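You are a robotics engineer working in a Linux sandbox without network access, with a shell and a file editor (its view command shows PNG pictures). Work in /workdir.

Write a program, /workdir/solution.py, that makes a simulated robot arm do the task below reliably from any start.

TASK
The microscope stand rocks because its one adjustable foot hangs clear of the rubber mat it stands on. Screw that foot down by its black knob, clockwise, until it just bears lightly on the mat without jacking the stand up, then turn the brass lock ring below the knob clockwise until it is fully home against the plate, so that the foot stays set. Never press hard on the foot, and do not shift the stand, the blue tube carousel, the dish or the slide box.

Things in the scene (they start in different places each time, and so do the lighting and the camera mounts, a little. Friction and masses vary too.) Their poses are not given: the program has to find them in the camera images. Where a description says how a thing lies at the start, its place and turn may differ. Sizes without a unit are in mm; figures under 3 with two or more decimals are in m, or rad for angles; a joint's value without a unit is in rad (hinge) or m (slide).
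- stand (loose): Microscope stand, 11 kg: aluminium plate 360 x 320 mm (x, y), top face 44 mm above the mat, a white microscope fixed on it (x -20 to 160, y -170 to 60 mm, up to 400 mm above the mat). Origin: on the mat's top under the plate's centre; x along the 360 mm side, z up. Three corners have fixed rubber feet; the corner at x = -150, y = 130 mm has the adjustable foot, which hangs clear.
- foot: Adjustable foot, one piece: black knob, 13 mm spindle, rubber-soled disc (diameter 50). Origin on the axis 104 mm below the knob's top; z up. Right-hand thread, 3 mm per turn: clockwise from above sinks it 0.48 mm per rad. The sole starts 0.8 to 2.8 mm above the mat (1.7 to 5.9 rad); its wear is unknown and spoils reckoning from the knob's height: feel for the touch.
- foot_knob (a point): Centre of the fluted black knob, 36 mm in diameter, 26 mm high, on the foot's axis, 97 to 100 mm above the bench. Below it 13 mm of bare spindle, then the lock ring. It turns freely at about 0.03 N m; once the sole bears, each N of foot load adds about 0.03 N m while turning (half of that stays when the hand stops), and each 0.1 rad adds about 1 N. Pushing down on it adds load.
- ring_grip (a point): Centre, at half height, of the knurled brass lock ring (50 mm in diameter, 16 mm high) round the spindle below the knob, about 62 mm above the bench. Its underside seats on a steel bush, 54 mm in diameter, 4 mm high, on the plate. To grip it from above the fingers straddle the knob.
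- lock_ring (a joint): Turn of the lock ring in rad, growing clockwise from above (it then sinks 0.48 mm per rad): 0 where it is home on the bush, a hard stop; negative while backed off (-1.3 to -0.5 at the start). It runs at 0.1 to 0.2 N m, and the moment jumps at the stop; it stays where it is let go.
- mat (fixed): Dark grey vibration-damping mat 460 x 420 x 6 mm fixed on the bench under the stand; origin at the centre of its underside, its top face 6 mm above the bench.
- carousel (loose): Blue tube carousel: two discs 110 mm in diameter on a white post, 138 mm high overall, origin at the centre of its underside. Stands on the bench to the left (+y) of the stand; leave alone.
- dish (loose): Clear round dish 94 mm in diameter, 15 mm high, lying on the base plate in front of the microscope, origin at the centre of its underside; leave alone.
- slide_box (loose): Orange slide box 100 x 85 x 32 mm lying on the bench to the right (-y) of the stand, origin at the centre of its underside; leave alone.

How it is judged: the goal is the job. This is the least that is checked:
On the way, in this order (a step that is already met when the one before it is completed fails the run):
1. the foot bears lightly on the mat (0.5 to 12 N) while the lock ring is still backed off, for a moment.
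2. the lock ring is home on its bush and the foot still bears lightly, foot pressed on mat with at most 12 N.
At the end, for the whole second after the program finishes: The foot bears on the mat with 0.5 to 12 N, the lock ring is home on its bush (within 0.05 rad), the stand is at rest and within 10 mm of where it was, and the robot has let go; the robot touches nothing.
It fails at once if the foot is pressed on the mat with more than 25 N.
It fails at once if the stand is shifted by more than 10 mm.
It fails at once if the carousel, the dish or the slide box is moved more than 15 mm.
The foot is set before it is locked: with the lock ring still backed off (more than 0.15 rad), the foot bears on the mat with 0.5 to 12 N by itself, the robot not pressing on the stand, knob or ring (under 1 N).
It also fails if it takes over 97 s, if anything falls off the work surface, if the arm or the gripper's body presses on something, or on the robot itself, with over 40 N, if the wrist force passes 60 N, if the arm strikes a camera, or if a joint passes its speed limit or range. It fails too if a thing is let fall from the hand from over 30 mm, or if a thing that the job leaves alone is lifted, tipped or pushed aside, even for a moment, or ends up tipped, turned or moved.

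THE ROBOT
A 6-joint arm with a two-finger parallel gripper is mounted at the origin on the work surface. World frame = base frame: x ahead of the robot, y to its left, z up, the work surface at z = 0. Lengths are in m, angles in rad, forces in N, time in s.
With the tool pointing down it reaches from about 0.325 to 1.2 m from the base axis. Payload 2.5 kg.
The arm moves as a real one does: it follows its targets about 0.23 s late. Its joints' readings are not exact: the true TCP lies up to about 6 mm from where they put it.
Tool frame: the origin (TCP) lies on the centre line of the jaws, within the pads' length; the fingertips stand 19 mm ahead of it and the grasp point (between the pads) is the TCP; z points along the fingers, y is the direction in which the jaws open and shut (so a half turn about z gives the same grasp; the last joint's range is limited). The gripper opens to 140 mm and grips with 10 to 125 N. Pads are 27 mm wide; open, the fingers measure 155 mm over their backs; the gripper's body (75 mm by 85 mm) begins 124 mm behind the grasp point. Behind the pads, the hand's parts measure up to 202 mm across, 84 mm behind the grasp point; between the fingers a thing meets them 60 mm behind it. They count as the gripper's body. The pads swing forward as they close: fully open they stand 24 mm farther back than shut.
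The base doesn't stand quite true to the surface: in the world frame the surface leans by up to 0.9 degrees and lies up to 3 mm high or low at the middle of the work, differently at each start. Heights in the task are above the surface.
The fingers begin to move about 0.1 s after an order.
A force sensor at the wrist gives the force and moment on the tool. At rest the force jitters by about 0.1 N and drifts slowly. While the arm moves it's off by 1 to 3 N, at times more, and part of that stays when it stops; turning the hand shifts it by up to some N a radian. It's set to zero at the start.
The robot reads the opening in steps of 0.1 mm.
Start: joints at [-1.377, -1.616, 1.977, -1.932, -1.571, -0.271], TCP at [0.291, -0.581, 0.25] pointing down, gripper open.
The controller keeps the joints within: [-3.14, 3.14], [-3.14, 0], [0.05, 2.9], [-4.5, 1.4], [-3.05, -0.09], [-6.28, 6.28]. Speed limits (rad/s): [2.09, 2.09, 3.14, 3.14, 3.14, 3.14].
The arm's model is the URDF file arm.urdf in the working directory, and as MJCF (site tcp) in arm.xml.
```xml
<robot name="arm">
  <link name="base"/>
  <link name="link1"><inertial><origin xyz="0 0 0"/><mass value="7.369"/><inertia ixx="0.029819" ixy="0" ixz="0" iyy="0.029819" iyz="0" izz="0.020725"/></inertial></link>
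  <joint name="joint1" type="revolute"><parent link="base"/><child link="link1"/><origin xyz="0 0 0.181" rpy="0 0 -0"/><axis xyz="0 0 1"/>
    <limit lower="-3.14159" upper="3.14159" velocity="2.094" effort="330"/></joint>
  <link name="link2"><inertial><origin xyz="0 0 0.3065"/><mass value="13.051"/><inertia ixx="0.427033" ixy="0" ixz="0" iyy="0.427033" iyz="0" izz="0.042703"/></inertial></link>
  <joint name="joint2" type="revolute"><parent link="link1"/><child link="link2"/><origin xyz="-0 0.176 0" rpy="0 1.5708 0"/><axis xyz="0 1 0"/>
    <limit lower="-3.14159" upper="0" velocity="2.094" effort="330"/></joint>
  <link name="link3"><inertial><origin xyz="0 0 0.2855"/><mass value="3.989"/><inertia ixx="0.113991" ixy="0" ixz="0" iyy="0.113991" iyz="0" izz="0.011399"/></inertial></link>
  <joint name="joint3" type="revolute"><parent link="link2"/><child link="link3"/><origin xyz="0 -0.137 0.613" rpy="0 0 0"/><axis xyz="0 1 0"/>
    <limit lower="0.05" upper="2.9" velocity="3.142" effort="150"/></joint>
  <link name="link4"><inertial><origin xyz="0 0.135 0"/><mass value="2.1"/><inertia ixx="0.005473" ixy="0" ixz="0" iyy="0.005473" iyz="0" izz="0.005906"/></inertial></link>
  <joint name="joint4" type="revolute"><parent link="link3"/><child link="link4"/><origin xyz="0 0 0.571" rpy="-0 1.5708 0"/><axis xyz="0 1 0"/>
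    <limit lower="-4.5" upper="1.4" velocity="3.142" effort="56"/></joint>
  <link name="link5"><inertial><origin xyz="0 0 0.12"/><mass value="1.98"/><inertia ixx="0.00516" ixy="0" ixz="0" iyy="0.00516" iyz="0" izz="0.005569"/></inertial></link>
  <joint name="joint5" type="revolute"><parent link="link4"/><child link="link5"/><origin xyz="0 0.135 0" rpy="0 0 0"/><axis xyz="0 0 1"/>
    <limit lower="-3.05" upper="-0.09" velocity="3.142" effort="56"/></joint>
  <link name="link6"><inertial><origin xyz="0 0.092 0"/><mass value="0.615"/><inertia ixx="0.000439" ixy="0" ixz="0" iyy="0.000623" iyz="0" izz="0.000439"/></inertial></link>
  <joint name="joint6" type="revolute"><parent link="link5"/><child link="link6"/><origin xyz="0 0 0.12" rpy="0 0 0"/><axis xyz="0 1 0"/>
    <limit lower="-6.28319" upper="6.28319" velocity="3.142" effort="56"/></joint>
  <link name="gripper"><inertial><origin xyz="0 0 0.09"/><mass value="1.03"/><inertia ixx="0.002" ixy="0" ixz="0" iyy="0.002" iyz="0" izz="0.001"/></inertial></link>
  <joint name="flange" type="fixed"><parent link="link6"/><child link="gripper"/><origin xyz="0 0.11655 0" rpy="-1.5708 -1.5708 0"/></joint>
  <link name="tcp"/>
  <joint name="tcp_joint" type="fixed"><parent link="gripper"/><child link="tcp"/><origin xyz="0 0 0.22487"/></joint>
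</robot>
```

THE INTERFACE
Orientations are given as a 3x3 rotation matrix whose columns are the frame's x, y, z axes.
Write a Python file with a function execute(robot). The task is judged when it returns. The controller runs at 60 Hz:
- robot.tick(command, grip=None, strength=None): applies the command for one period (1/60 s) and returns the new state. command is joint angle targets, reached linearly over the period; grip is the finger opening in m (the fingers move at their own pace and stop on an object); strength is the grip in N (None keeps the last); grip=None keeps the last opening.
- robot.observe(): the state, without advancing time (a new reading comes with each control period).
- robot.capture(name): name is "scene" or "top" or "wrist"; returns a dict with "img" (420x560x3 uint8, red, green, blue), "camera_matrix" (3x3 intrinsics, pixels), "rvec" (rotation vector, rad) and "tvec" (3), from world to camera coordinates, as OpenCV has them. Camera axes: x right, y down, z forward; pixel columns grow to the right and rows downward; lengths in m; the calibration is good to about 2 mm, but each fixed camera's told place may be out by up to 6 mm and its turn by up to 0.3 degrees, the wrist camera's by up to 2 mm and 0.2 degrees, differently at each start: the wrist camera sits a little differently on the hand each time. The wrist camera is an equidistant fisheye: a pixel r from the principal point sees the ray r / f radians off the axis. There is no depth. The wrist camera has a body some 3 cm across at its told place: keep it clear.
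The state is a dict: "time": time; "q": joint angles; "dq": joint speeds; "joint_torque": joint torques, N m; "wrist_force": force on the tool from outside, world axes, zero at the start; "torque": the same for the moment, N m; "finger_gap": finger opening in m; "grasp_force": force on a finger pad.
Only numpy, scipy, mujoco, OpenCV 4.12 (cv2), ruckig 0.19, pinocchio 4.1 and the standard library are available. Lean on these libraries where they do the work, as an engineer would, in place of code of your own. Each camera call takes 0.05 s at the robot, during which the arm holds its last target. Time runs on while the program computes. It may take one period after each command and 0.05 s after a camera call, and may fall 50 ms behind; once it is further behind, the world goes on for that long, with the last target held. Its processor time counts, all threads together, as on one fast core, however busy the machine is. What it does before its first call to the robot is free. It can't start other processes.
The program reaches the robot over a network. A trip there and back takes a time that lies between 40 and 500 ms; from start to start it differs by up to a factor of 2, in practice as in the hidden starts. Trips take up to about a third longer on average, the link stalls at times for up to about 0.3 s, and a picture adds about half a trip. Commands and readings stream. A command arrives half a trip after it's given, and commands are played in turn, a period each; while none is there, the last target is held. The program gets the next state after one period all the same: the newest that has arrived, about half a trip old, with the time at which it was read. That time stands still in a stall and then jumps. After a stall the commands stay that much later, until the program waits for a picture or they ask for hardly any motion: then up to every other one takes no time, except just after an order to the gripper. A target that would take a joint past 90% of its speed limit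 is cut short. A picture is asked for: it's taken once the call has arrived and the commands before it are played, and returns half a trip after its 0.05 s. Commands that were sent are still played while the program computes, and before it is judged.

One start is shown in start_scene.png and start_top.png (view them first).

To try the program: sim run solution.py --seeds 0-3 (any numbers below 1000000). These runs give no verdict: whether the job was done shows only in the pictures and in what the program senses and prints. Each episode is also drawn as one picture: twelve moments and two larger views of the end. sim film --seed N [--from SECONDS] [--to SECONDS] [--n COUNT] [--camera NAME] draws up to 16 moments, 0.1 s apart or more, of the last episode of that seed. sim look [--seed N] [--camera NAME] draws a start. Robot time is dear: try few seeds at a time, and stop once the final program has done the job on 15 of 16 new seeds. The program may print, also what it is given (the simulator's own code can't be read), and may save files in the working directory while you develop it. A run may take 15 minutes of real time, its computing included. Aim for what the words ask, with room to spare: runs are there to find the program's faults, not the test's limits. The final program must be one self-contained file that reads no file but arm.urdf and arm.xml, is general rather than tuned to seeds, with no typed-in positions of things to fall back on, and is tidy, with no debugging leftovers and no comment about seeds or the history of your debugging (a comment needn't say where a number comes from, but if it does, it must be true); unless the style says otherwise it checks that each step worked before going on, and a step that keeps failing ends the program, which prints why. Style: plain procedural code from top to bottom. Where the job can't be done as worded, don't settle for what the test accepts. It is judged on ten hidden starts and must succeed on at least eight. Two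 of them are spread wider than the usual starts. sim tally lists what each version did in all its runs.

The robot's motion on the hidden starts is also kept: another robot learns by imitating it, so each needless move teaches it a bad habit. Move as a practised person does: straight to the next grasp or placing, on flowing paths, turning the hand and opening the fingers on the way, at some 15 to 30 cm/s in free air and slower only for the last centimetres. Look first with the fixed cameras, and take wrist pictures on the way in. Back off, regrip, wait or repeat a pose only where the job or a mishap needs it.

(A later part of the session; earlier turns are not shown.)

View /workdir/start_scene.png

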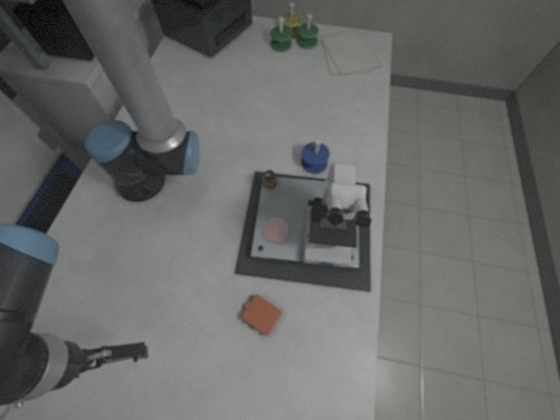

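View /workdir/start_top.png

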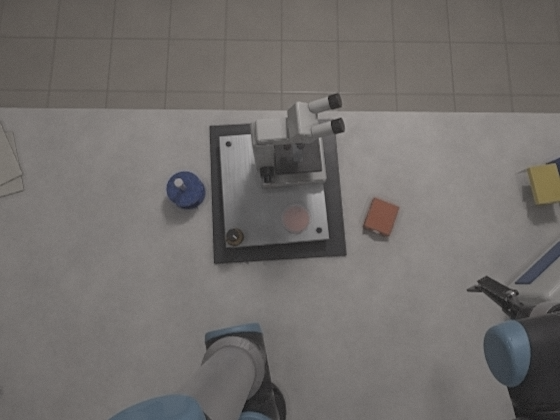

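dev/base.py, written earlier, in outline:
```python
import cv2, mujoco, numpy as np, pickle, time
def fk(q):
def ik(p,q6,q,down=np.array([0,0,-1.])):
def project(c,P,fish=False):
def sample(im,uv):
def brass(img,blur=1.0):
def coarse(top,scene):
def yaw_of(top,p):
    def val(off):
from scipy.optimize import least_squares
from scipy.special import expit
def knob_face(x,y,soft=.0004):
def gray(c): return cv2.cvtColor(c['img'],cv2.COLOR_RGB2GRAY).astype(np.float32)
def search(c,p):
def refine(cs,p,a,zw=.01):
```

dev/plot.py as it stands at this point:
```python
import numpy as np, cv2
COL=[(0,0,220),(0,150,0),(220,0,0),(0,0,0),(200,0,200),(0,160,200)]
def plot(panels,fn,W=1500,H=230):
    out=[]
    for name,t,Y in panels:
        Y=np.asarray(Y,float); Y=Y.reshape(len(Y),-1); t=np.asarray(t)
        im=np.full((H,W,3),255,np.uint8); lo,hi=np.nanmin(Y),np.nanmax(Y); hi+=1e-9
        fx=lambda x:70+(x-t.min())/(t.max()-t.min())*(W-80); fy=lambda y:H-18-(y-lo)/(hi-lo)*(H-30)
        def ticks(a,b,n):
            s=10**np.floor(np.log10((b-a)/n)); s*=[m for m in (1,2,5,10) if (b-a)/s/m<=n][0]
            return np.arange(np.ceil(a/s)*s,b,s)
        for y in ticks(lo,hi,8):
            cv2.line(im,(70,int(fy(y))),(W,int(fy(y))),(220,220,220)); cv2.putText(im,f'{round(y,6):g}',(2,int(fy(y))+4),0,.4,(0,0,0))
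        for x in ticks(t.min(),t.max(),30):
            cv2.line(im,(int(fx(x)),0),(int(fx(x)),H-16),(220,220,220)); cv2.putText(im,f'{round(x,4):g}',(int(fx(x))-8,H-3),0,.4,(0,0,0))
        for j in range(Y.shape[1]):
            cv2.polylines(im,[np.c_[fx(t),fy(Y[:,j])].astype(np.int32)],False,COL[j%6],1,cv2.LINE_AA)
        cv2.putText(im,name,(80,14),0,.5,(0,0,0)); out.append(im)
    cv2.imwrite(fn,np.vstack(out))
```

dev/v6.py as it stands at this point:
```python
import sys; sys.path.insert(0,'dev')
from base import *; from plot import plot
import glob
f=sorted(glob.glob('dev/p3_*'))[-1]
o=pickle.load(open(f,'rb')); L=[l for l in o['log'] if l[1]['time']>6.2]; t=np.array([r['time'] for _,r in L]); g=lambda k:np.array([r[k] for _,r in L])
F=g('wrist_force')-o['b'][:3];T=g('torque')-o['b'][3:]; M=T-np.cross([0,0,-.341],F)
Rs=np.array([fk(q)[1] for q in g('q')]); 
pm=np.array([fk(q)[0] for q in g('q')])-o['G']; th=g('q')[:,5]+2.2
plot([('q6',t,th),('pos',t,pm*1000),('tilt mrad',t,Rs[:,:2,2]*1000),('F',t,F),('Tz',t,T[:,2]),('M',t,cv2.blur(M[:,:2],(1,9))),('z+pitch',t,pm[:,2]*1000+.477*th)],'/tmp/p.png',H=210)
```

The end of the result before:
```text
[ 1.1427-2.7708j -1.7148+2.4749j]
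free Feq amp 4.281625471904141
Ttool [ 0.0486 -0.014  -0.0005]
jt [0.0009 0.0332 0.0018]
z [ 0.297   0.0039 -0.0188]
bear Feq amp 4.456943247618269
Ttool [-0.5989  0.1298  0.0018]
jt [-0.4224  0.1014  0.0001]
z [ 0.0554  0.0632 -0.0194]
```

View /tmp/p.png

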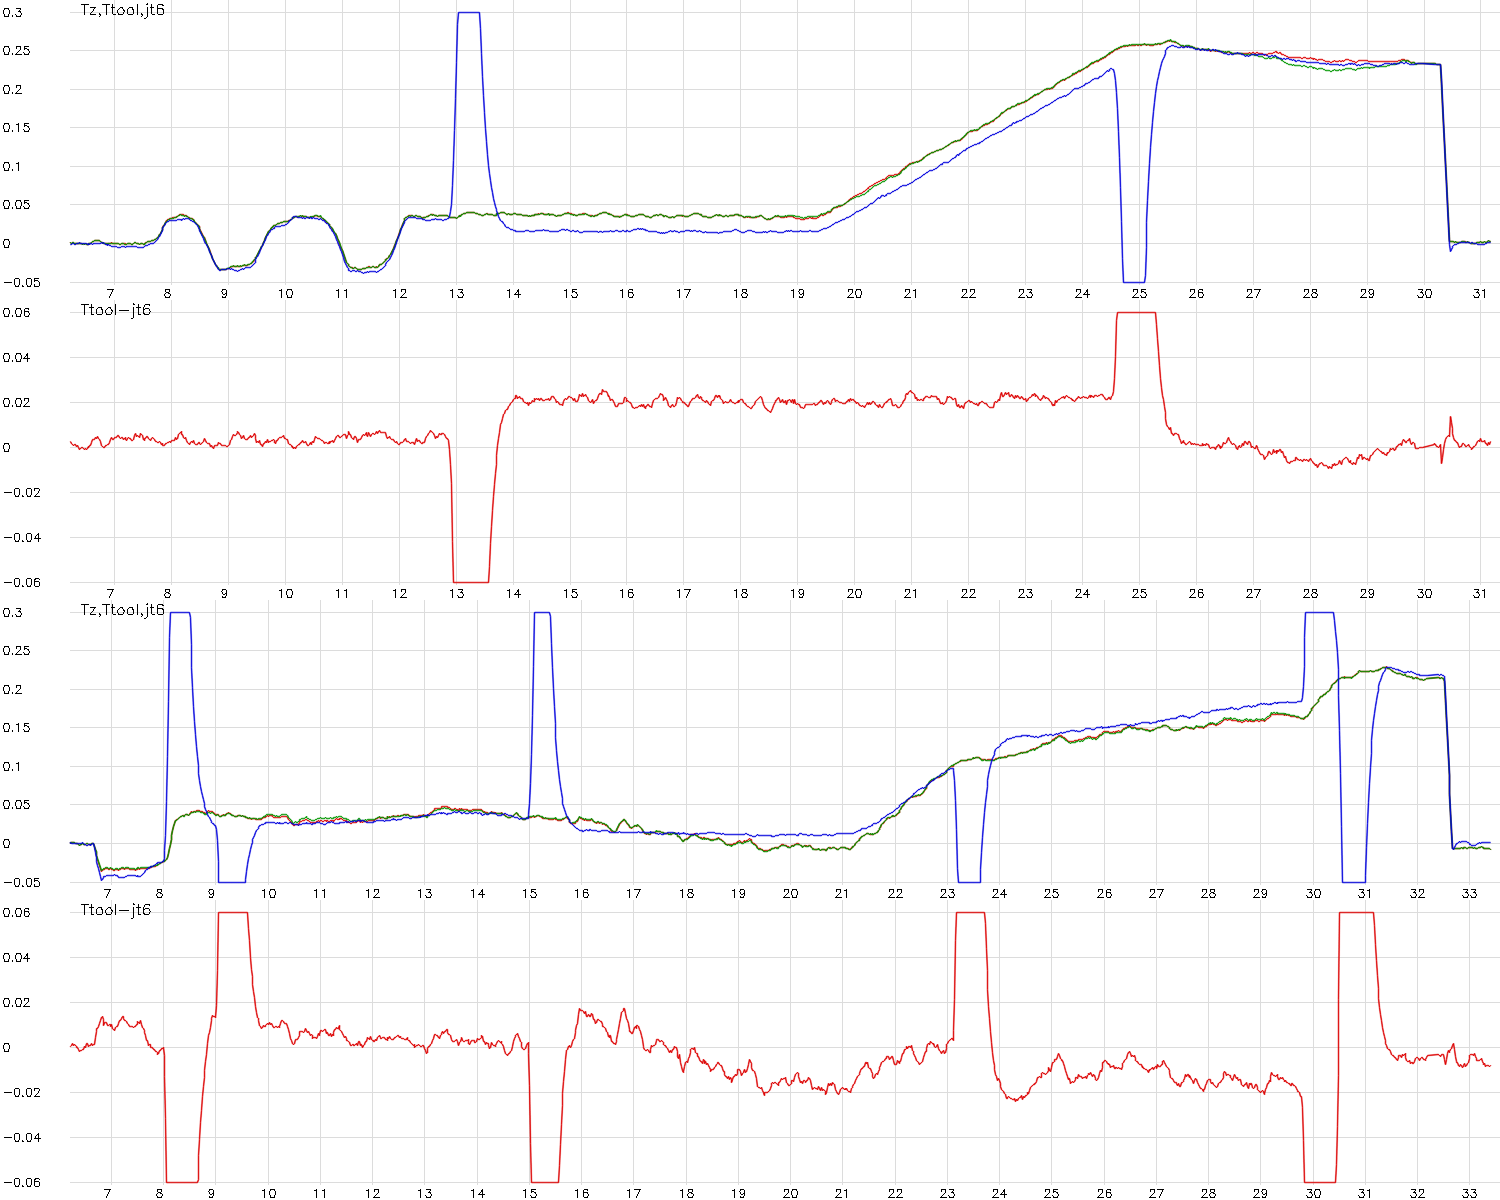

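```bash
cd /workdir; for s in $(seq 0 11); do p=$(sim look --seed $s --camera wrist | awk '{print $2}'); mv $p dev/looks/wrist_$s.png; done; cat > dev/v8.py <<'E'
import sys; sys.path.insert(0,'dev')
from base import *
import glob
from scipy.ndimage import map_coordinates
from scipy.optimize import minimize
np.set_printoptions(precision=2,suppress=True,linewidth=150)
o=pickle.load(open(sorted(glob.glob('dev/grab_*.pkl'))[0],'rb')); p,R=fk(o['s']['q']); T=[]
def outline(g=.14,tip=-.005):
    pts=[];nrm=[]
    for s in (-1,1):
        for x in np.linspace(-.010,.011,8): pts.append([x,s*g/2,tip]); nrm.append([0,-s,0])
        for y in np.linspace(.0015,.005,6): pts.append([.0135,s*(g/2+y),tip]); nrm.append([1,0,0])
    return np.array(pts),np.array(nrm)
for s in range(12):
    c=dict(o['wrist']); c['img']=cv2.imread(f'dev/looks/wrist_{s}.png')[...,::-1].copy()
    im=cv2.GaussianBlur(gray(c),(0,0),.8); pts,n=outline()
    def cost(d):
        a,b=[map_coordinates(im,project(c,(pts+k*n+d*.001)@R.T+p,True).T[::-1],order=3,prefilter=False) for k in (.0006,-.0006)]
        return -np.mean(a-b)
    t=time.time()
    g=np.arange(-3,3.1,1.5); d0=min((np.array([x,y,0]) for x in g for y in g),key=cost)
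    r=minimize(cost,d0,method='Nelder-Mead',options=dict(initial_simplex=d0+np.r_[np.zeros((1,3)),np.eye(3)],xatol=.05,fatol=.01))
    print(s,r.x,round(r.fun,1),round(time.time()-t,3))
    big=cv2.resize(c['img'][...,::-1],None,fx=5,fy=5,interpolation=cv2.INTER_CUBIC)
    for u in project(c,(pts+r.x*.001)@R.T+p,True): cv2.circle(big,tuple(np.round(u*5+2).astype(int)),1,(0,0,255),-1)
    T.append(np.hstack([big[1130:1500,620:870],big[1130:1500,1790:2040]]))
cv2.imwrite('/tmp/w.png',np.vstack([np.hstack(T[i*4:i*4+4]) for i in range(3)]))
for f in sorted(glob.glob('dev/p3_*')):
    o=pickle.load(open(f,'rb')); L=o['log']; t=np.array([r['time'] for _,r in L]); g=lambda k:np.array([r[k] for _,r in L])
    m=(t>17)&(t<22); print('dq',g('dq')[m,5].mean(),g('dq')[m,5].std()*1000,'dt',np.unique(np.diff(t).round(3),return_counts=True))
    pm=np.array([fk(q)[0] for q in g('q')])-o['G']; th=g('q')[:,5]+2.2; m=th>.3
    ce=np.linalg.lstsq(np.c_[np.ones(len(t)),np.exp(-1j*th)][m],(pm[:,0]+1j*pm[:,1])[m],rcond=None)[0]*1000
    print('true axis - seen, tool frame',fk(g('q')[t>6.5][0])[1].T@[ce[0].real,ce[0].imag,0])
E
python dev/v8.py
```

View /tmp/w.png

```text
0 [-0.29  0.55 -2.12] -47.9 0.006
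1 [ 0.08 -1.24 -1.92] -39.9 0.006
2 [-0.48  0.55 -1.37] -46.8 0.007
3 [ 1.08  0.17 -2.74] -43.5 0.006
4 [ 1.33  0.09 -0.18] -42.4 0.006
5 [ 2.29  0.67 -0.82] -42.7 0.006
6 [ 0.7   0.66 -3.09] -44.8 0.007
7 [ 0.77 -0.27 -2.25] -41.7 0.006
8 [ 0.31 -0.43 -2.12] -35.0 0.008
9 [ 0.97  0.99 -1.84] -35.4 0.006
10 [-0.13 -1.25 -0.76] -43.9 0.006
11 [-0.59  0.91 -1.03] -44.6 0.008
dq 0.3978763809994723 0.6061447241551808 dt (array([0.02, 0.21, 0.3 ]), array([1805,    2,    1]))
true axis - seen, tool frame [-68.35 -22.27  -0.  ]
dq 0.4973717124450213 0.723448847330002 dt (array([0.02, 0.21, 0.28]), array([1940,    2,    1]))
true axis - seen, tool frame [-26.21 -60.68  -0.  ]
```

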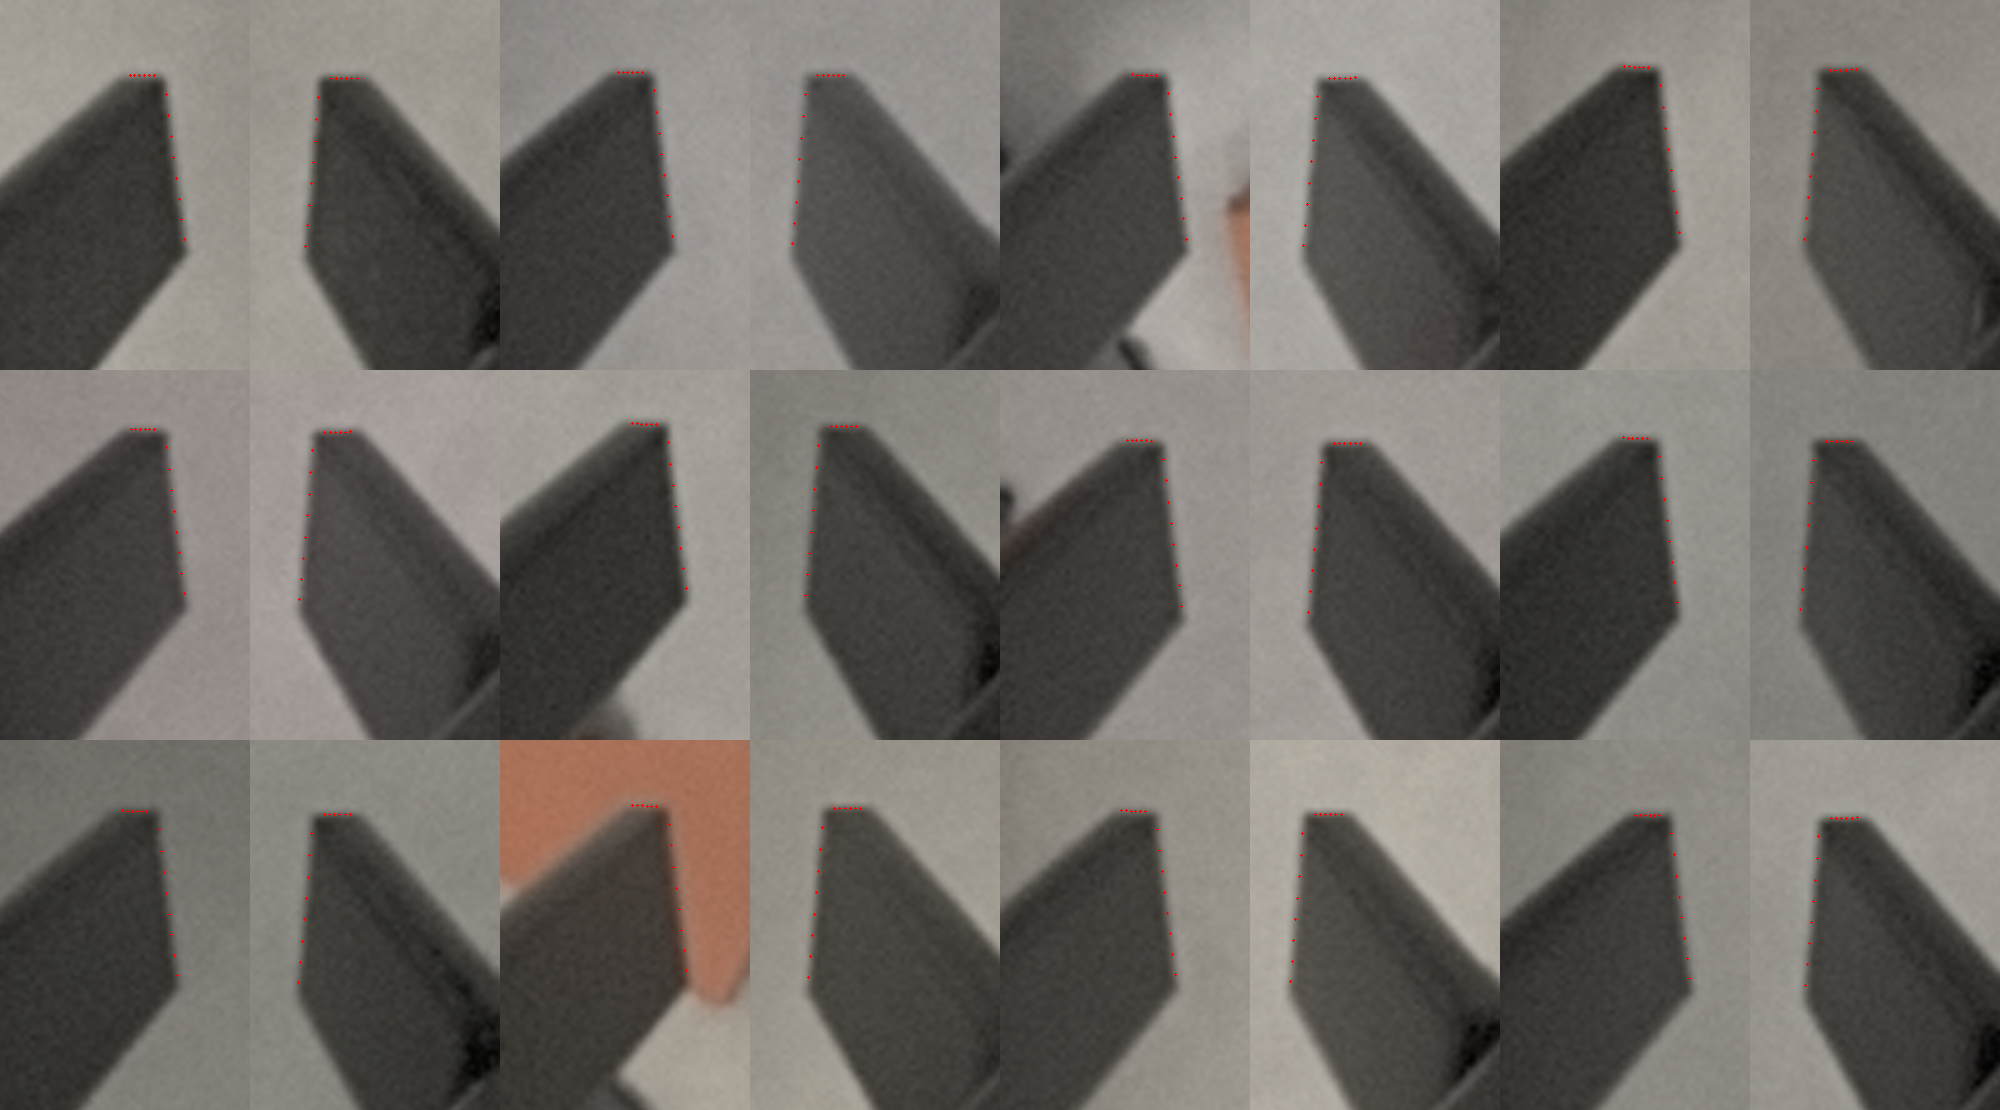

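```bash
cd /workdir; cat > solution.py <<'E'
"""Screw the microscope stand's adjustable foot down until it bears, then lock it.

The brass ring is found with a fixed camera and the knob is triangulated from two
wrist pictures on the way in. Knob and ring are each turned in one sweep of the
last joint, while the hand gives way to them so that it exerts only a moment.
"""
import cv2
import mujoco
import numpy as np
from ruckig import InputParameter, Ruckig, Trajectory
from scipy.ndimage import map_coordinates, uniform_filter1d
from scipy.optimize import least_squares, minimize
from scipy.special import expit

DT = 1 / 60
UP = np.array([0.0, 0.0, 1.0])
MODEL = mujoco.MjModel.from_xml_path("arm.xml")
DATA = mujoco.MjData(MODEL)

# The stand. Heights are above the bench; x and y are from the foot's axis, along the plate.
PLATE_HEIGHT = 0.050
RING_HEIGHT = 0.062
KNOB_TOP_HEIGHT = 0.1115
MICROSCOPE_BOX = np.array([[0.13, -0.30], [0.31, -0.07]])
KNOB_DIAMETER = 0.036
RING_DIAMETER = 0.050
BAR_START, BAR_END, BAR_HALF_WIDTH = 0.0015, 0.0165, 0.002  # white index bar on the knob
LEAD = 0.003 / (2 * np.pi)  # sink per rad

# The hand.
PAD_HALF_WIDTH = 0.0135
OPEN_TIP_Z = -0.0067  # tool z at which the wrist camera sees the open fingertips
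HAND_CLEARANCE = 0.14  # from the hand's axis to the microscope, in passing
OPENING = 0.07
KNOB_GRIP, RING_GRIP = 15, 25
RING_GRASP_DROP = KNOB_TOP_HEIGHT - RING_HEIGHT - 0.014  # fingertips stay 5 mm above the bush
GRASP_COMPLIANCE = np.array([4e-5, 4e-5, 1.5e-5])  # m/N that the joint readings don't show
ARM_LAG = 0.23
WOUND_BACK = -2.4  # last joint at the knob: leaves room for both sweeps
LAST_JOINT_MAX = 6.2

# The sweeps.
KNOB_SWEEP, RING_SWEEP = 7.0, 1.7  # longest turns that make sense
SET_TURN = 0.65  # past the touch: 6.5 N at 1 N per 0.1 rad ...
SET_MOMENT = 0.15  # ... unless the moment rises sooner by this: 5 N at 0.03 N m per N
TOUCH_MOMENT = 0.022  # rise that counts as the touch
HOME_MOMENT = 0.4  # twice the most at which the ring runs
FORCE_LIMIT = 30


def require(ok, why):
    if not ok:
        raise RuntimeError(why)


# ---------------------------------------------------------------- kinematics and moves

def tool_pose(q):
    DATA.qpos[:] = q
    mujoco.mj_kinematics(MODEL, DATA)
    return DATA.site_xpos[0].copy(), DATA.site_xmat[0].reshape(3, 3).copy()


def joints_for(point, last_joint, near):
    """Joint angles close to `near` that put the TCP at `point`, pointing down."""
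    q = np.r_[near[:5], last_joint]
    linear, angular = np.zeros((3, 6)), np.zeros((3, 6))
    for _ in range(30):
        position, rotation = tool_pose(q)
        error = np.r_[point - position, np.cross(rotation[:, 2], -UP)[:2]]
        if np.abs(error).max() < 1e-7:
            return q
        mujoco.mj_comPos(MODEL, DATA)
        mujoco.mj_jacSite(MODEL, DATA, linear, angular, 0)
        q[:5] += np.linalg.solve(np.vstack([linear, angular[:2]])[:, :5], error)
    raise RuntimeError(f"the point {point.round(3)} is out of reach")


def curve(start, via, end):
    s = np.linspace(0, 1, 400)[:, None]
    return (1 - s) ** 2 * start + 2 * s * (1 - s) * via + s ** 2 * end


def travel(robot, q, end, via=None, last_joint=None, speed=0.3, grip=None):
    """Take the TCP to `end` on a curve drawn towards `via`; returns the last command."""
    start = tool_pose(q)[0]
    path = curve(start, (start + end) / 2 if via is None else via, end)
    along = np.r_[0, np.cumsum(np.linalg.norm(np.diff(path, axis=0), axis=1) + 1e-9)]
    first_joint = q[5]
    swing = 0.0 if last_joint is None else last_joint - first_joint

    plan, profile = InputParameter(1), Trajectory(1)
    plan.current_position, plan.target_position = [0.0], [along[-1]]
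    plan.max_velocity = [min(speed, 1.5 * along[-1] / max(abs(swing), 1e-9))]
    plan.max_acceleration, plan.max_jerk = [0.7], [3.0]
    Ruckig(1).calculate(plan, profile)
    for t in np.arange(DT, profile.duration + DT, DT):
        s = profile.at_time(min(t, profile.duration))[0][0]
        point = np.array([np.interp(s, along, column) for column in path.T])
        q = joints_for(point, first_joint + swing * s / along[-1], q)
        robot.tick(q, grip)
    return q


def hold_until(robot, q, done, why, grip=None, strength=None):
    """Keep the pose until done(states so far) is true; returns those states."""
    states = [robot.tick(q, grip, strength)]
    while not done(states):
        require(len(states) * DT < 3, why)
        states.append(robot.tick(q))
    return states


def arrive(robot, q):
    goal = tool_pose(q)[0]
    hold_until(robot, q, lambda seen: np.linalg.norm(tool_pose(seen[-1]["q"])[0] - goal) < 3e-4,
               "the hand did not get where it was sent")


def close_fingers(robot, q, strength):
    """Returns the width gripped and the wrist's force and moment just before contact."""
    arrive(robot, q)
    states = hold_until(
        robot, q, lambda seen: len(seen) > 4 and all(s["grasp_force"] > strength / 2 for s in seen[-4:]),
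        "the fingers closed on nothing", grip=0.02, strength=strength)
    width = states[-1]["finger_gap"]
    free = [s for s in states if s["finger_gap"] > width + 0.005] or states[:1]
    return width, np.mean([np.r_[s["wrist_force"], s["torque"]] for s in free], axis=0)


def open_fingers(robot, q):
    wide_enough = min(robot.observe()["finger_gap"] + 0.006, OPENING - 0.002)
    hold_until(robot, q, lambda seen: seen[-1]["finger_gap"] > wide_enough,
               "the fingers did not open", grip=OPENING)


# ---------------------------------------------------------------- vision

def take_picture(robot, name, shift=np.zeros(3)):
    """A picture with its camera model; `shift` corrects points in camera coordinates."""
    shot = robot.capture(name)
    return {"rgb": shot["img"],
            "gray": cv2.cvtColor(shot["img"], cv2.COLOR_RGB2GRAY).astype(np.float32),
            "K": np.asarray(shot["camera_matrix"], float),
            "R": cv2.Rodrigues(np.asarray(shot["rvec"], float))[0],
            "t": np.ravel(shot["tvec"]) + shift,
            "fisheye": name == "wrist"}


def look_up(view, image, points):
    """The values of `image` where the world points appear in the view."""
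    x, y, z = np.moveaxis(points @ view["R"].T + view["t"], -1, 0)
    radius = np.hypot(x, y) + 1e-12
    scale = np.arctan2(radius, z) / radius if view["fisheye"] else 1 / z
    K = view["K"]
    pixels = [K[1, 1] * y * scale + K[1, 2], K[0, 0] * x * scale + K[0, 2]]
    return map_coordinates(image, pixels, order=1, mode="nearest", output=float)


def level_points(xy, height):
    """World points at one height from complex numbers x + iy."""
    xy = np.asarray(xy)
    return np.stack([xy.real, xy.imag, np.full(xy.shape, height)], axis=-1)


def square_grid(half_count, step):
    ticks = np.arange(-half_count, half_count + 1) * step
    return ticks[None, :] + 1j * ticks[:, None]


def plate_heading(view, axis):
    """Heading of the stand, and how well the bright plate's edges fit a foot at `axis`."""
    run = np.linspace(0.04, 0.26, 23)
    headings = np.radians(np.arange(-180, 180))
    levels = []
    for offset in (0.0, 0.016, 0.044):  # the plate ends 30 mm from the axis
        edges = np.r_[run + 1j * offset, -offset - 1j * run]
        points = level_points(axis + np.outer(np.exp(1j * headings), edges), PLATE_HEIGHT)
        levels.append(np.log(look_up(view, view["gray"], points) + 8))
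    fit = np.tanh((np.minimum(levels[0], levels[1]) - levels[2]) / 0.3).mean(axis=1)
    return headings[fit.argmax()], fit.max()


def find_stand(view):
    """The foot's axis (x + iy) and the stand's heading in a fixed camera's view, or None."""
    rgb = cv2.GaussianBlur(view["rgb"].astype(np.float32), (0, 0), 1.0)
    white = np.median(rgb[::4, ::4].reshape(-1, 3), axis=0)
    r, g, b = np.moveaxis(np.log(rgb * white.mean() / white + 8), -1, 0)
    brass = np.minimum(g - b, r - b) - 0.5 * np.maximum(0, (r - g) - (g - b))

    step = 0.003
    bench = np.arange(0.15, 1.15, step)[None, :] + 1j * np.arange(-0.7, 0.7, step)[:, None]
    brass = look_up(view, brass, level_points(bench, RING_HEIGHT + 0.004)).astype(np.float32)
    radius = np.abs(square_grid(17, step))
    disc = (radius < RING_DIAMETER / 2).astype(np.float32)
    surround = ((radius > 0.042) & (radius < 0.05)).astype(np.uint8)
    blob = (cv2.filter2D(brass, -1, disc / disc.sum())
            - cv2.dilate(cv2.GaussianBlur(brass, (0, 0), 1.5), surround))

    while blob.max() > 0.025:
        axis = bench.flat[blob.argmax()]
        heading, fit = plate_heading(view, axis)
        if fit > 0.45:
            return axis, heading
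        blob[np.abs(bench - axis) < 0.04] = 0
    return None


def wrist_camera_shift(view, state):
    """Correction of the wrist camera's told place, from where it sees the open fingertips."""
    position, rotation = tool_pose(state["q"])
    half_gap = state["finger_gap"] / 2
    outline, outward = [], []
    for side in (-1, 1):
        outline += [[x, side * half_gap, OPEN_TIP_Z] for x in np.linspace(-0.010, 0.011, 8)]
        outward += [[0, -side, 0]] * 8
        outline += [[PAD_HALF_WIDTH, side * (half_gap + y), OPEN_TIP_Z]
                    for y in np.linspace(0.0015, 0.005, 6)]
        outward += [[1, 0, 0]] * 6
    outline, outward = np.array(outline), 0.0006 * np.array(outward)
    smooth = cv2.GaussianBlur(view["gray"], (0, 0), 1.0)

    def darkness(shift_mm):
        inside, outside = (look_up(view, smooth, (outline + sign * outward + shift_mm / 1000)
                                   @ rotation.T + position) for sign in (-1, 1))
        return np.mean(inside - outside)

    guess = min(level_points(square_grid(2, 1.5).ravel(), 0.0), key=darkness)
    simplex = guess + np.vstack([np.zeros(3), np.eye(3)])
    best = minimize(darkness, guess, method="Nelder-Mead",
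                    options={"initial_simplex": simplex, "xatol": 0.05, "fatol": 0.01})
    if best.fun > -10 or np.linalg.norm(best.x) > 4.5:
        print("fingertips not seen clearly: using the wrist camera's told place")
        return np.zeros(3)
    return view["R"] @ rotation @ best.x / 1000


def knob_face(xy, softness):
    """Brightness of the knob's top, with its index bar along +x."""
    return (expit((xy.real - BAR_START) / softness) * expit((BAR_END - xy.real) / softness)
            * expit((BAR_HALF_WIDTH - np.abs(xy.imag)) / softness))


def normalised(values):
    values = values - values.mean()
    return values / (np.linalg.norm(values) + 1e-9)


def find_knob(view, near):
    """Centre of the knob's top in the level plane through `near`, its bar's angle, and the match."""
    area = near[0] + 1j * near[1] + square_grid(46, 0.001)
    patch = look_up(view, view["gray"], level_points(area, near[2])).astype(np.float32)
    face = square_grid(16, 0.001)
    inside = np.abs(face) <= 0.016
    angles = np.arange(24) * np.pi / 12
    matches = np.nan_to_num([
        cv2.matchTemplate(patch, knob_face(face * np.exp(-1j * a), 0.0006).astype(np.float32),
                          cv2.TM_CCOEFF_NORMED, mask=inside.astype(np.float32))
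        for a in angles], posinf=0, neginf=0)
    k, row, column = np.unravel_index(matches.argmax(), matches.shape)
    centre = area[row + 16, column + 16]

    face = square_grid(23, 0.0007)
    face = face[np.abs(face) <= 0.016]
    pattern = normalised(knob_face(face, 0.0004))

    def misfit(v):
        xy = centre + (v[0] + 1j * v[1]) / 1000 + face * np.exp(1j * (angles[k] + v[2]))
        return normalised(look_up(view, view["gray"], level_points(xy, near[2]))) - pattern

    fit = least_squares(misfit, np.zeros(3), x_scale=[1, 1, 0.1], max_nfev=30)
    centre += (fit.x[0] + 1j * fit.x[1]) / 1000
    return level_points(centre, near[2]), angles[k] + fit.x[2], 1 - fit.cost


def sight_knob(robot, shift, near):
    """Returns the wrist camera's place, the knob's top at the height of `near`, and the bar's angle."""
    for _ in range(3):
        view = take_picture(robot, "wrist", shift)
        centre, angle, match = find_knob(view, near)
        if match > 0.7:
            return -view["R"].T @ view["t"], centre, angle
    raise RuntimeError(f"the wrist camera does not see the knob (match {match:.2f})")


def triangulate(rays):
    """The point nearest to the rays (eye, point on the ray), and its distance from them."""
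    across = [np.eye(3) - np.outer(p - eye, p - eye) / np.sum((p - eye) ** 2) for eye, p in rays]
    point = np.linalg.solve(sum(across), sum(a @ eye for a, (eye, _) in zip(across, rays)))
    return point, max(np.linalg.norm(a @ (point - eye)) for a, (eye, _) in zip(across, rays))


def plan_approach(start, axis, heading):
    """Via point and viewpoint of the straightest way in that keeps clear of the microscope."""
    goal = level_points(axis, KNOB_TOP_HEIGHT + 0.08)
    away = -level_points(np.exp(1j * heading), 0.0)
    for bulge in np.arange(0, 0.4, 0.02):
        via = (start + goal) / 2 + bulge * away
        viewpoint = goal + 0.08 * (via - goal) / np.linalg.norm(via - goal)
        path = curve(start, via, viewpoint)
        local = level_points((path[:, 0] + 1j * path[:, 1] - axis) * np.exp(-1j * heading), 0.0)[:, :2]
        if np.linalg.norm(local - local.clip(*MICROSCOPE_BOX), axis=1).min() > HAND_CLEARANCE:
            return via, viewpoint
    raise RuntimeError("there is no clear way past the microscope")


# ---------------------------------------------------------------- turning by feel

def sweep(robot, q, zero, rate, longest, stop_at):
    """Turn the gripped part clockwise up to the turn that stop_at(record) names.

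    The record's rows are turn, wrist moment, last joint's torque and last joint's speed.
    A part held a little off centre needs the TCP to orbit its axis. A Kalman filter
    learns axis and orbit from where the TCP would rest without force, and the
    commands follow that model, so the link's delay does not build up side forces.
    Returns the last command, the record and the axis (x + iy).
    """
    first_joint = q[5]
    position = tool_pose(robot.observe()["q"])[0]
    orbit, spread = np.array([position[0] + 1j * position[1], 0]), np.eye(2, dtype=complex)
    height = position[2]
    turn, speed, goal, last_time, rows = 0.0, 0.0, longest, None, []

    state = robot.observe()
    for _ in range(int((longest / rate + 6) / DT)):
        turned = state["q"][5] - first_joint
        if state["time"] != last_time:
            last_time = state["time"]
            force = state["wrist_force"] - zero[:3]
            require(np.linalg.norm(force) < FORCE_LIMIT, "the hand is pressing too hard on the stand")
            rest = tool_pose(state["q"])[0] + GRASP_COMPLIANCE * force
            basis = np.array([1, np.exp(-1j * turned)])
            spread += 3e-5 * np.eye(2)
            gain = spread @ basis.conj() / ((basis @ spread @ basis.conj()).real + 0.02)
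            orbit += gain * (rest[0] + 1j * rest[1] - basis @ orbit)
            spread -= np.outer(gain, basis @ spread)
            height += 0.06 * (rest[2] + LEAD * turned - height)
            rows.append([turned, state["torque"][2] - zero[5], state["joint_torque"][5], state["dq"][5]])
            goal = min(stop_at(np.array(rows)), longest)

        if turn >= goal - 1e-3 and speed == 0 and turn - turned < 0.015:
            return q, np.array(rows), orbit[0]
        wanted = min(rate, np.sqrt(5 * max(goal - turn, 0)))
        if turn - turned > 0.5:  # the readings have stalled: don't run on blind
            wanted = 0.0
        speed = float(np.clip(wanted, speed - 5 * DT, speed + 2 * DT))
        turn += speed * DT
        point = level_points(orbit[0] + orbit[1] * np.exp(-1j * turn), height - LEAD * turn)
        q = joints_for(point, first_joint + turn, q)
        state = robot.tick(q)
    raise RuntimeError("the hand could not finish its turn")


def find_touch(record):
    """The turn at which the knob's moment began to climb and its slope, or None."""
    turn, moment, torque, speed = record[record[:, 0] > max(0.25, record[-1, 0] - 2.0)].T
    if len(turn) < 30 or turn[-1] < 0.7:
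        return None
    # The wrist sensor's zero wanders as the hand turns. The last joint's torque
    # does not, and at steady speed it shows the same moment, so it gives the zero.
    window = np.lib.stride_tricks.sliding_window_view(speed, 18)
    steady = 15 + np.flatnonzero((np.ptp(window, axis=1) < 0.006) & (window[:, 0] > 0.05))
    if len(steady):
        drift = uniform_filter1d((moment - torque)[steady], 5, mode="nearest")
        moment = moment - np.interp(np.arange(len(turn)), steady, drift)

    knees = np.arange(turn[0] + 0.2, turn[-1] - 0.1, 0.02)
    ramps = np.maximum(turn - knees[:, None], 0)
    ramps -= ramps.mean(axis=1, keepdims=True)
    slopes = ramps @ moment / (ramps ** 2).sum(axis=1)
    best = np.argmax(slopes * (ramps @ moment))
    knee, slope = knees[best], slopes[best]
    if slope < 0.04 or slope * (turn[-1] - knee) < TOUCH_MOMENT:
        return None
    return knee, slope


def foot_set_at(record):
    if np.median(record[-5:, 1]) > 2 * SET_MOMENT:
        return 0.0
    touch = find_touch(record)
    return np.inf if touch is None else touch[0] + min(SET_TURN, SET_MOMENT / touch[1])


def ring_home_at(record):
    """The turn at which the moment jumped and stayed up; infinite while the ring runs."""
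    high = np.flatnonzero(uniform_filter1d(record[:, 1], 5, mode="nearest") > HOME_MOMENT)
    return record[high[0], 0] if len(high) >= 3 else np.inf


# ---------------------------------------------------------------- the job

def do_job(robot):
    # Look, and time the link: the slower it is, the slower the hand may turn by feel.
    state = robot.observe()
    q = np.array(state["q"])
    shift = wrist_camera_shift(take_picture(robot, "wrist"), state)
    trip = (robot.observe()["time"] - state["time"] - 0.05) / 1.5
    rate = float(np.clip(0.22 / (ARM_LAG + trip), 0.3, 0.7))
    for camera in ("top", "scene", "top"):
        stand = find_stand(take_picture(robot, camera))
        if stand:
            break
    require(stand, "the fixed cameras do not show the lock ring on the stand")
    axis, heading = stand

    # Go in past the microscope, winding the wrist back, and sight the knob twice.
    via, viewpoint = plan_approach(tool_pose(q)[0], axis, heading)
    q = travel(robot, q, viewpoint, via, last_joint=WOUND_BACK, grip=OPENING)
    far_eye, far_top, _ = sight_knob(robot, shift, level_points(axis, KNOB_TOP_HEIGHT))
    q = travel(robot, q, far_top + 0.01 * UP, via=far_top + 0.07 * UP, speed=0.2)
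    near_eye, near_top, bar_angle = sight_knob(robot, shift, far_top)
    knob_top, miss = triangulate([(far_eye, far_top), (near_eye, near_top)])
    require(miss < 0.003 and abs(knob_top[2] - KNOB_TOP_HEIGHT) < 0.02,
            "the two sightings of the knob disagree")

    # Screw the foot down until it bears.
    q = travel(robot, q, knob_top, grip=KNOB_DIAMETER + 0.016)
    width, zero = close_fingers(robot, q, KNOB_GRIP)
    require(abs(width - KNOB_DIAMETER) < 0.004, f"gripped {width * 1000:.1f} mm, which is not the knob")
    q, record, axis = sweep(robot, q, zero, rate, KNOB_SWEEP, foot_set_at)
    touch, knob_turn = find_touch(record), q[5] - WOUND_BACK
    require(touch, f"no touch of the foot felt in {knob_turn:.2f} rad")
    past = knob_turn - touch[0]
    print(f"foot touched at {touch[0]:.2f} rad, set {past:.2f} rad further, "
          f"moment up by {past * touch[1]:.3f} N m")
    require(0.2 < past < 1.15, "the foot is not set lightly, so it is left unlocked")

    # Let go and slide the fingers down to the ring. The width gripped tells if they are
    # too high (the knob) or too low (the bush).
    ring = level_points(axis, knob_top[2] - RING_GRASP_DROP)
    for strength in (RING_GRIP, 1.5 * RING_GRIP, 2 * RING_GRIP):
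        open_fingers(robot, q)
        q = travel(robot, q, ring, last_joint=min(q[5], LAST_JOINT_MAX - RING_SWEEP), speed=0.1)
        width, zero = close_fingers(robot, q, strength)
        if not -0.005 < width - RING_DIAMETER < 0.0015:
            print(f"gripped {width * 1000:.1f} mm, which is not the ring")
            ring = ring + 0.004 * np.sign(width - RING_DIAMETER) * UP
            continue
        q, record, axis = sweep(robot, q, zero, 0.6 * rate, RING_SWEEP, ring_home_at)
        home = ring_home_at(record)
        if np.isfinite(home) and np.median(record[-5:, 1]) > HOME_MOMENT:
            break
        print("the ring's stop was not felt")
    else:
        raise RuntimeError("the lock ring could not be turned home")
    print(f"ring ran at {np.median(record[record[:, 0] <= home, 1]):.2f} N m, "
          f"home after {home:.2f} rad, tightened to {record[:, 1].max():.2f} N m")

    # Let go, rise, and see that the knob has stayed where it was set.
    open_fingers(robot, q)
    q = travel(robot, q, level_points(axis, knob_top[2] + 0.06), speed=0.2)
    _, _, bar_now = sight_knob(robot, shift, level_points(axis, knob_top[2] - LEAD * knob_turn))
    lost = np.angle(np.exp(1j * (bar_now - bar_angle + knob_turn)))
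    require(abs(lost) < 0.2, f"the knob stands {lost:.2f} rad from where it was set")
    print(f"done: foot set and locked, knob within {abs(lost):.2f} rad of its setting")


def execute(robot):
    try:
        do_job(robot)
    except RuntimeError as why:
        print("stopped:", why)
        q = np.array(robot.observe()["q"])
        for _ in range(40):
            robot.tick(q, OPENING)
        position = tool_pose(q)[0]
        travel(robot, q, np.r_[position[:2], max(position[2], KNOB_TOP_HEIGHT + 0.06)], speed=0.1)
E
cat > dev/logged.py <<'E'
import sys,pickle,time,importlib.util,numpy as np
spec=importlib.util.spec_from_file_location('sol','/workdir/solution.py'); S=importlib.util.module_from_spec(spec); spec.loader.exec_module(S)
class Proxy:
    def __init__(s,r): s.r=r; s.log=[]; s.pics=[]
    def tick(s,c,grip=None,strength=None):
        o=s.r.tick(c,grip,strength); s.log.append((np.array(c),o)); return o
    def observe(s): return s.r.observe()
    def capture(s,n):
        c=s.r.capture(n); s.pics.append((n,c,s.r.observe())); return c
def spy(name,fmt):
    f=getattr(S,name)
    def g(*a,**k):
        r=f(*a,**k); print('  ',name,fmt(r,a)); return r
    setattr(S,name,g)
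spy('wrist_camera_shift',lambda r,a:(r*1000).round(1))
spy('plate_heading',lambda r,a:(np.round(a[1],3),round(np.degrees(r[0])),round(r[1],2)))
spy('find_knob',lambda r,a:((r[0]*1000).round(1),round(r[2],2)))
spy('triangulate',lambda r,a:((r[0]*1000).round(1),round(r[1]*1000,2)))
spy('close_fingers',lambda r,a:round(r[0]*1000,1))
spy('sweep',lambda r,a:(round(a[3],2),np.round(r[2]*1000,1)))
def execute(robot):
    p=Proxy(robot)
    try: S.execute(p)
    finally: pickle.dump(dict(log=p.log,pics=p.pics),open(f'/workdir/dev/r_{int(time.time()*1000)}.pkl','wb'))
E
cat > dev/vr.py <<'E'
import sys; sys.path.insert(0,'dev')
from base import *; from plot import plot
import glob
P=[];W=[]
for f in sorted(glob.glob('dev/r_*'))[-int(sys.argv[1]):]:
    o=pickle.load(open(f,'rb')); L=o['log']; t=np.array([r['time'] for _,r in L]); g=lambda k:np.array([r[k] for _,r in L])
    pm=np.array([fk(q)[0] for q in g('q')]); v=np.r_[0,np.linalg.norm(np.diff(pm,axis=0),axis=1)/np.maximum(np.diff(t),1e-3)]
    P+=[('speed*10,z*10,dq6,gap*10',t,np.c_[v*10,pm[:,2]*10,g('dq')[:,5],g('finger_gap')*10]),('F',t,g('wrist_force')),('Tz,jt',t,np.clip(np.c_[g('torque')[:,2],g('joint_torque')[:,5]],-.05,.3))]
    W.append(np.hstack([c['img'][...,::-1] for n,c,_ in o['pics'][-3:]]))
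plot(P,'/tmp/p.png',H=max(130,min(300,1500//len(P)))); cv2.imwrite('/tmp/w.png',np.vstack(W))
E
sim run dev/logged.py --seeds 2,5; python dev/vr.py 2
```

View /tmp/p.png

```text
seed 2: ran (19.44 s, 0.28 s of it while the program computed)
  peaks (forces smoothed over 0.04 s; joint_speed as a share of its limit): {'wrist_N': 13.95, 'joint_speed': 0.43}
  printed:
       wrist_camera_shift [0.6 0.3 0.5]
       plate_heading (np.complex128(0.513+0.023j), -40, np.float64(0.98))
       find_knob (array([509. ,  22.1, 111.5]), np.float64(0.99))
       find_knob (array([509.3,  21.7, 111.5]), np.float64(0.99))
       triangulate (array([509. ,  22.1, 112.1]), np.float64(0.21))
       close_fingers 34.8
       sweep (0.7, np.complex128(509.5+21.2j))
    foot touched at 3.68 rad, set 0.68 rad further, moment up by 0.048 N m
       close_fingers 48.0
       sweep (0.42, np.complex128(509.4+21.5j))
    ring ran at 0.16 N m, home after 0.61 rad, tightened to 1.32 N m
       find_knob (array([509.1,  20.8, 110. ]), np.float64(0.96))
    done: foot set and locked, knob within 0.01 rad of its setting
seed 5: ran (20.95 s, 0.27 s of it while the program computed)
  peaks (forces smoothed over 0.04 s; joint_speed as a share of its limit): {'wrist_N': 13.19, 'joint_speed': 0.44}
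  printed:
       wrist_camera_shift [ 0.7 -2.4  0.3]
       plate_heading (np.complex128(0.426+0.176j), -13, np.float64(0.98))
       find_knob (array([428.3, 173.8, 111.5]), np.float64(0.99))
       find_knob (array([428.7, 173.4, 111.5]), np.float64(0.99))
       triangulate (array([428.2, 173.8, 112.8]), np.float64(0.22))
       close_fingers 34.8
       sweep (0.7, np.complex128(428.8+173.6j))
    foot touched at 4.34 rad, set 0.65 rad further, moment up by 0.058 N m
       close_fingers 48.1
       sweep (0.42, np.complex128(428.5+173.8j))
    ring ran at 0.16 N m, home after 0.62 rad, tightened to 1.45 N m
       find_knob (array([428.5, 173.3, 110.5]), np.float64(0.97))
    done: foot set and locked, knob within 0.01 rad of its setting
seed 2 drawn, picture: /workdir/pics/film_9_2.png
seed 5 drawn, picture: /workdir/pics/film_9_5.png
2 run
```

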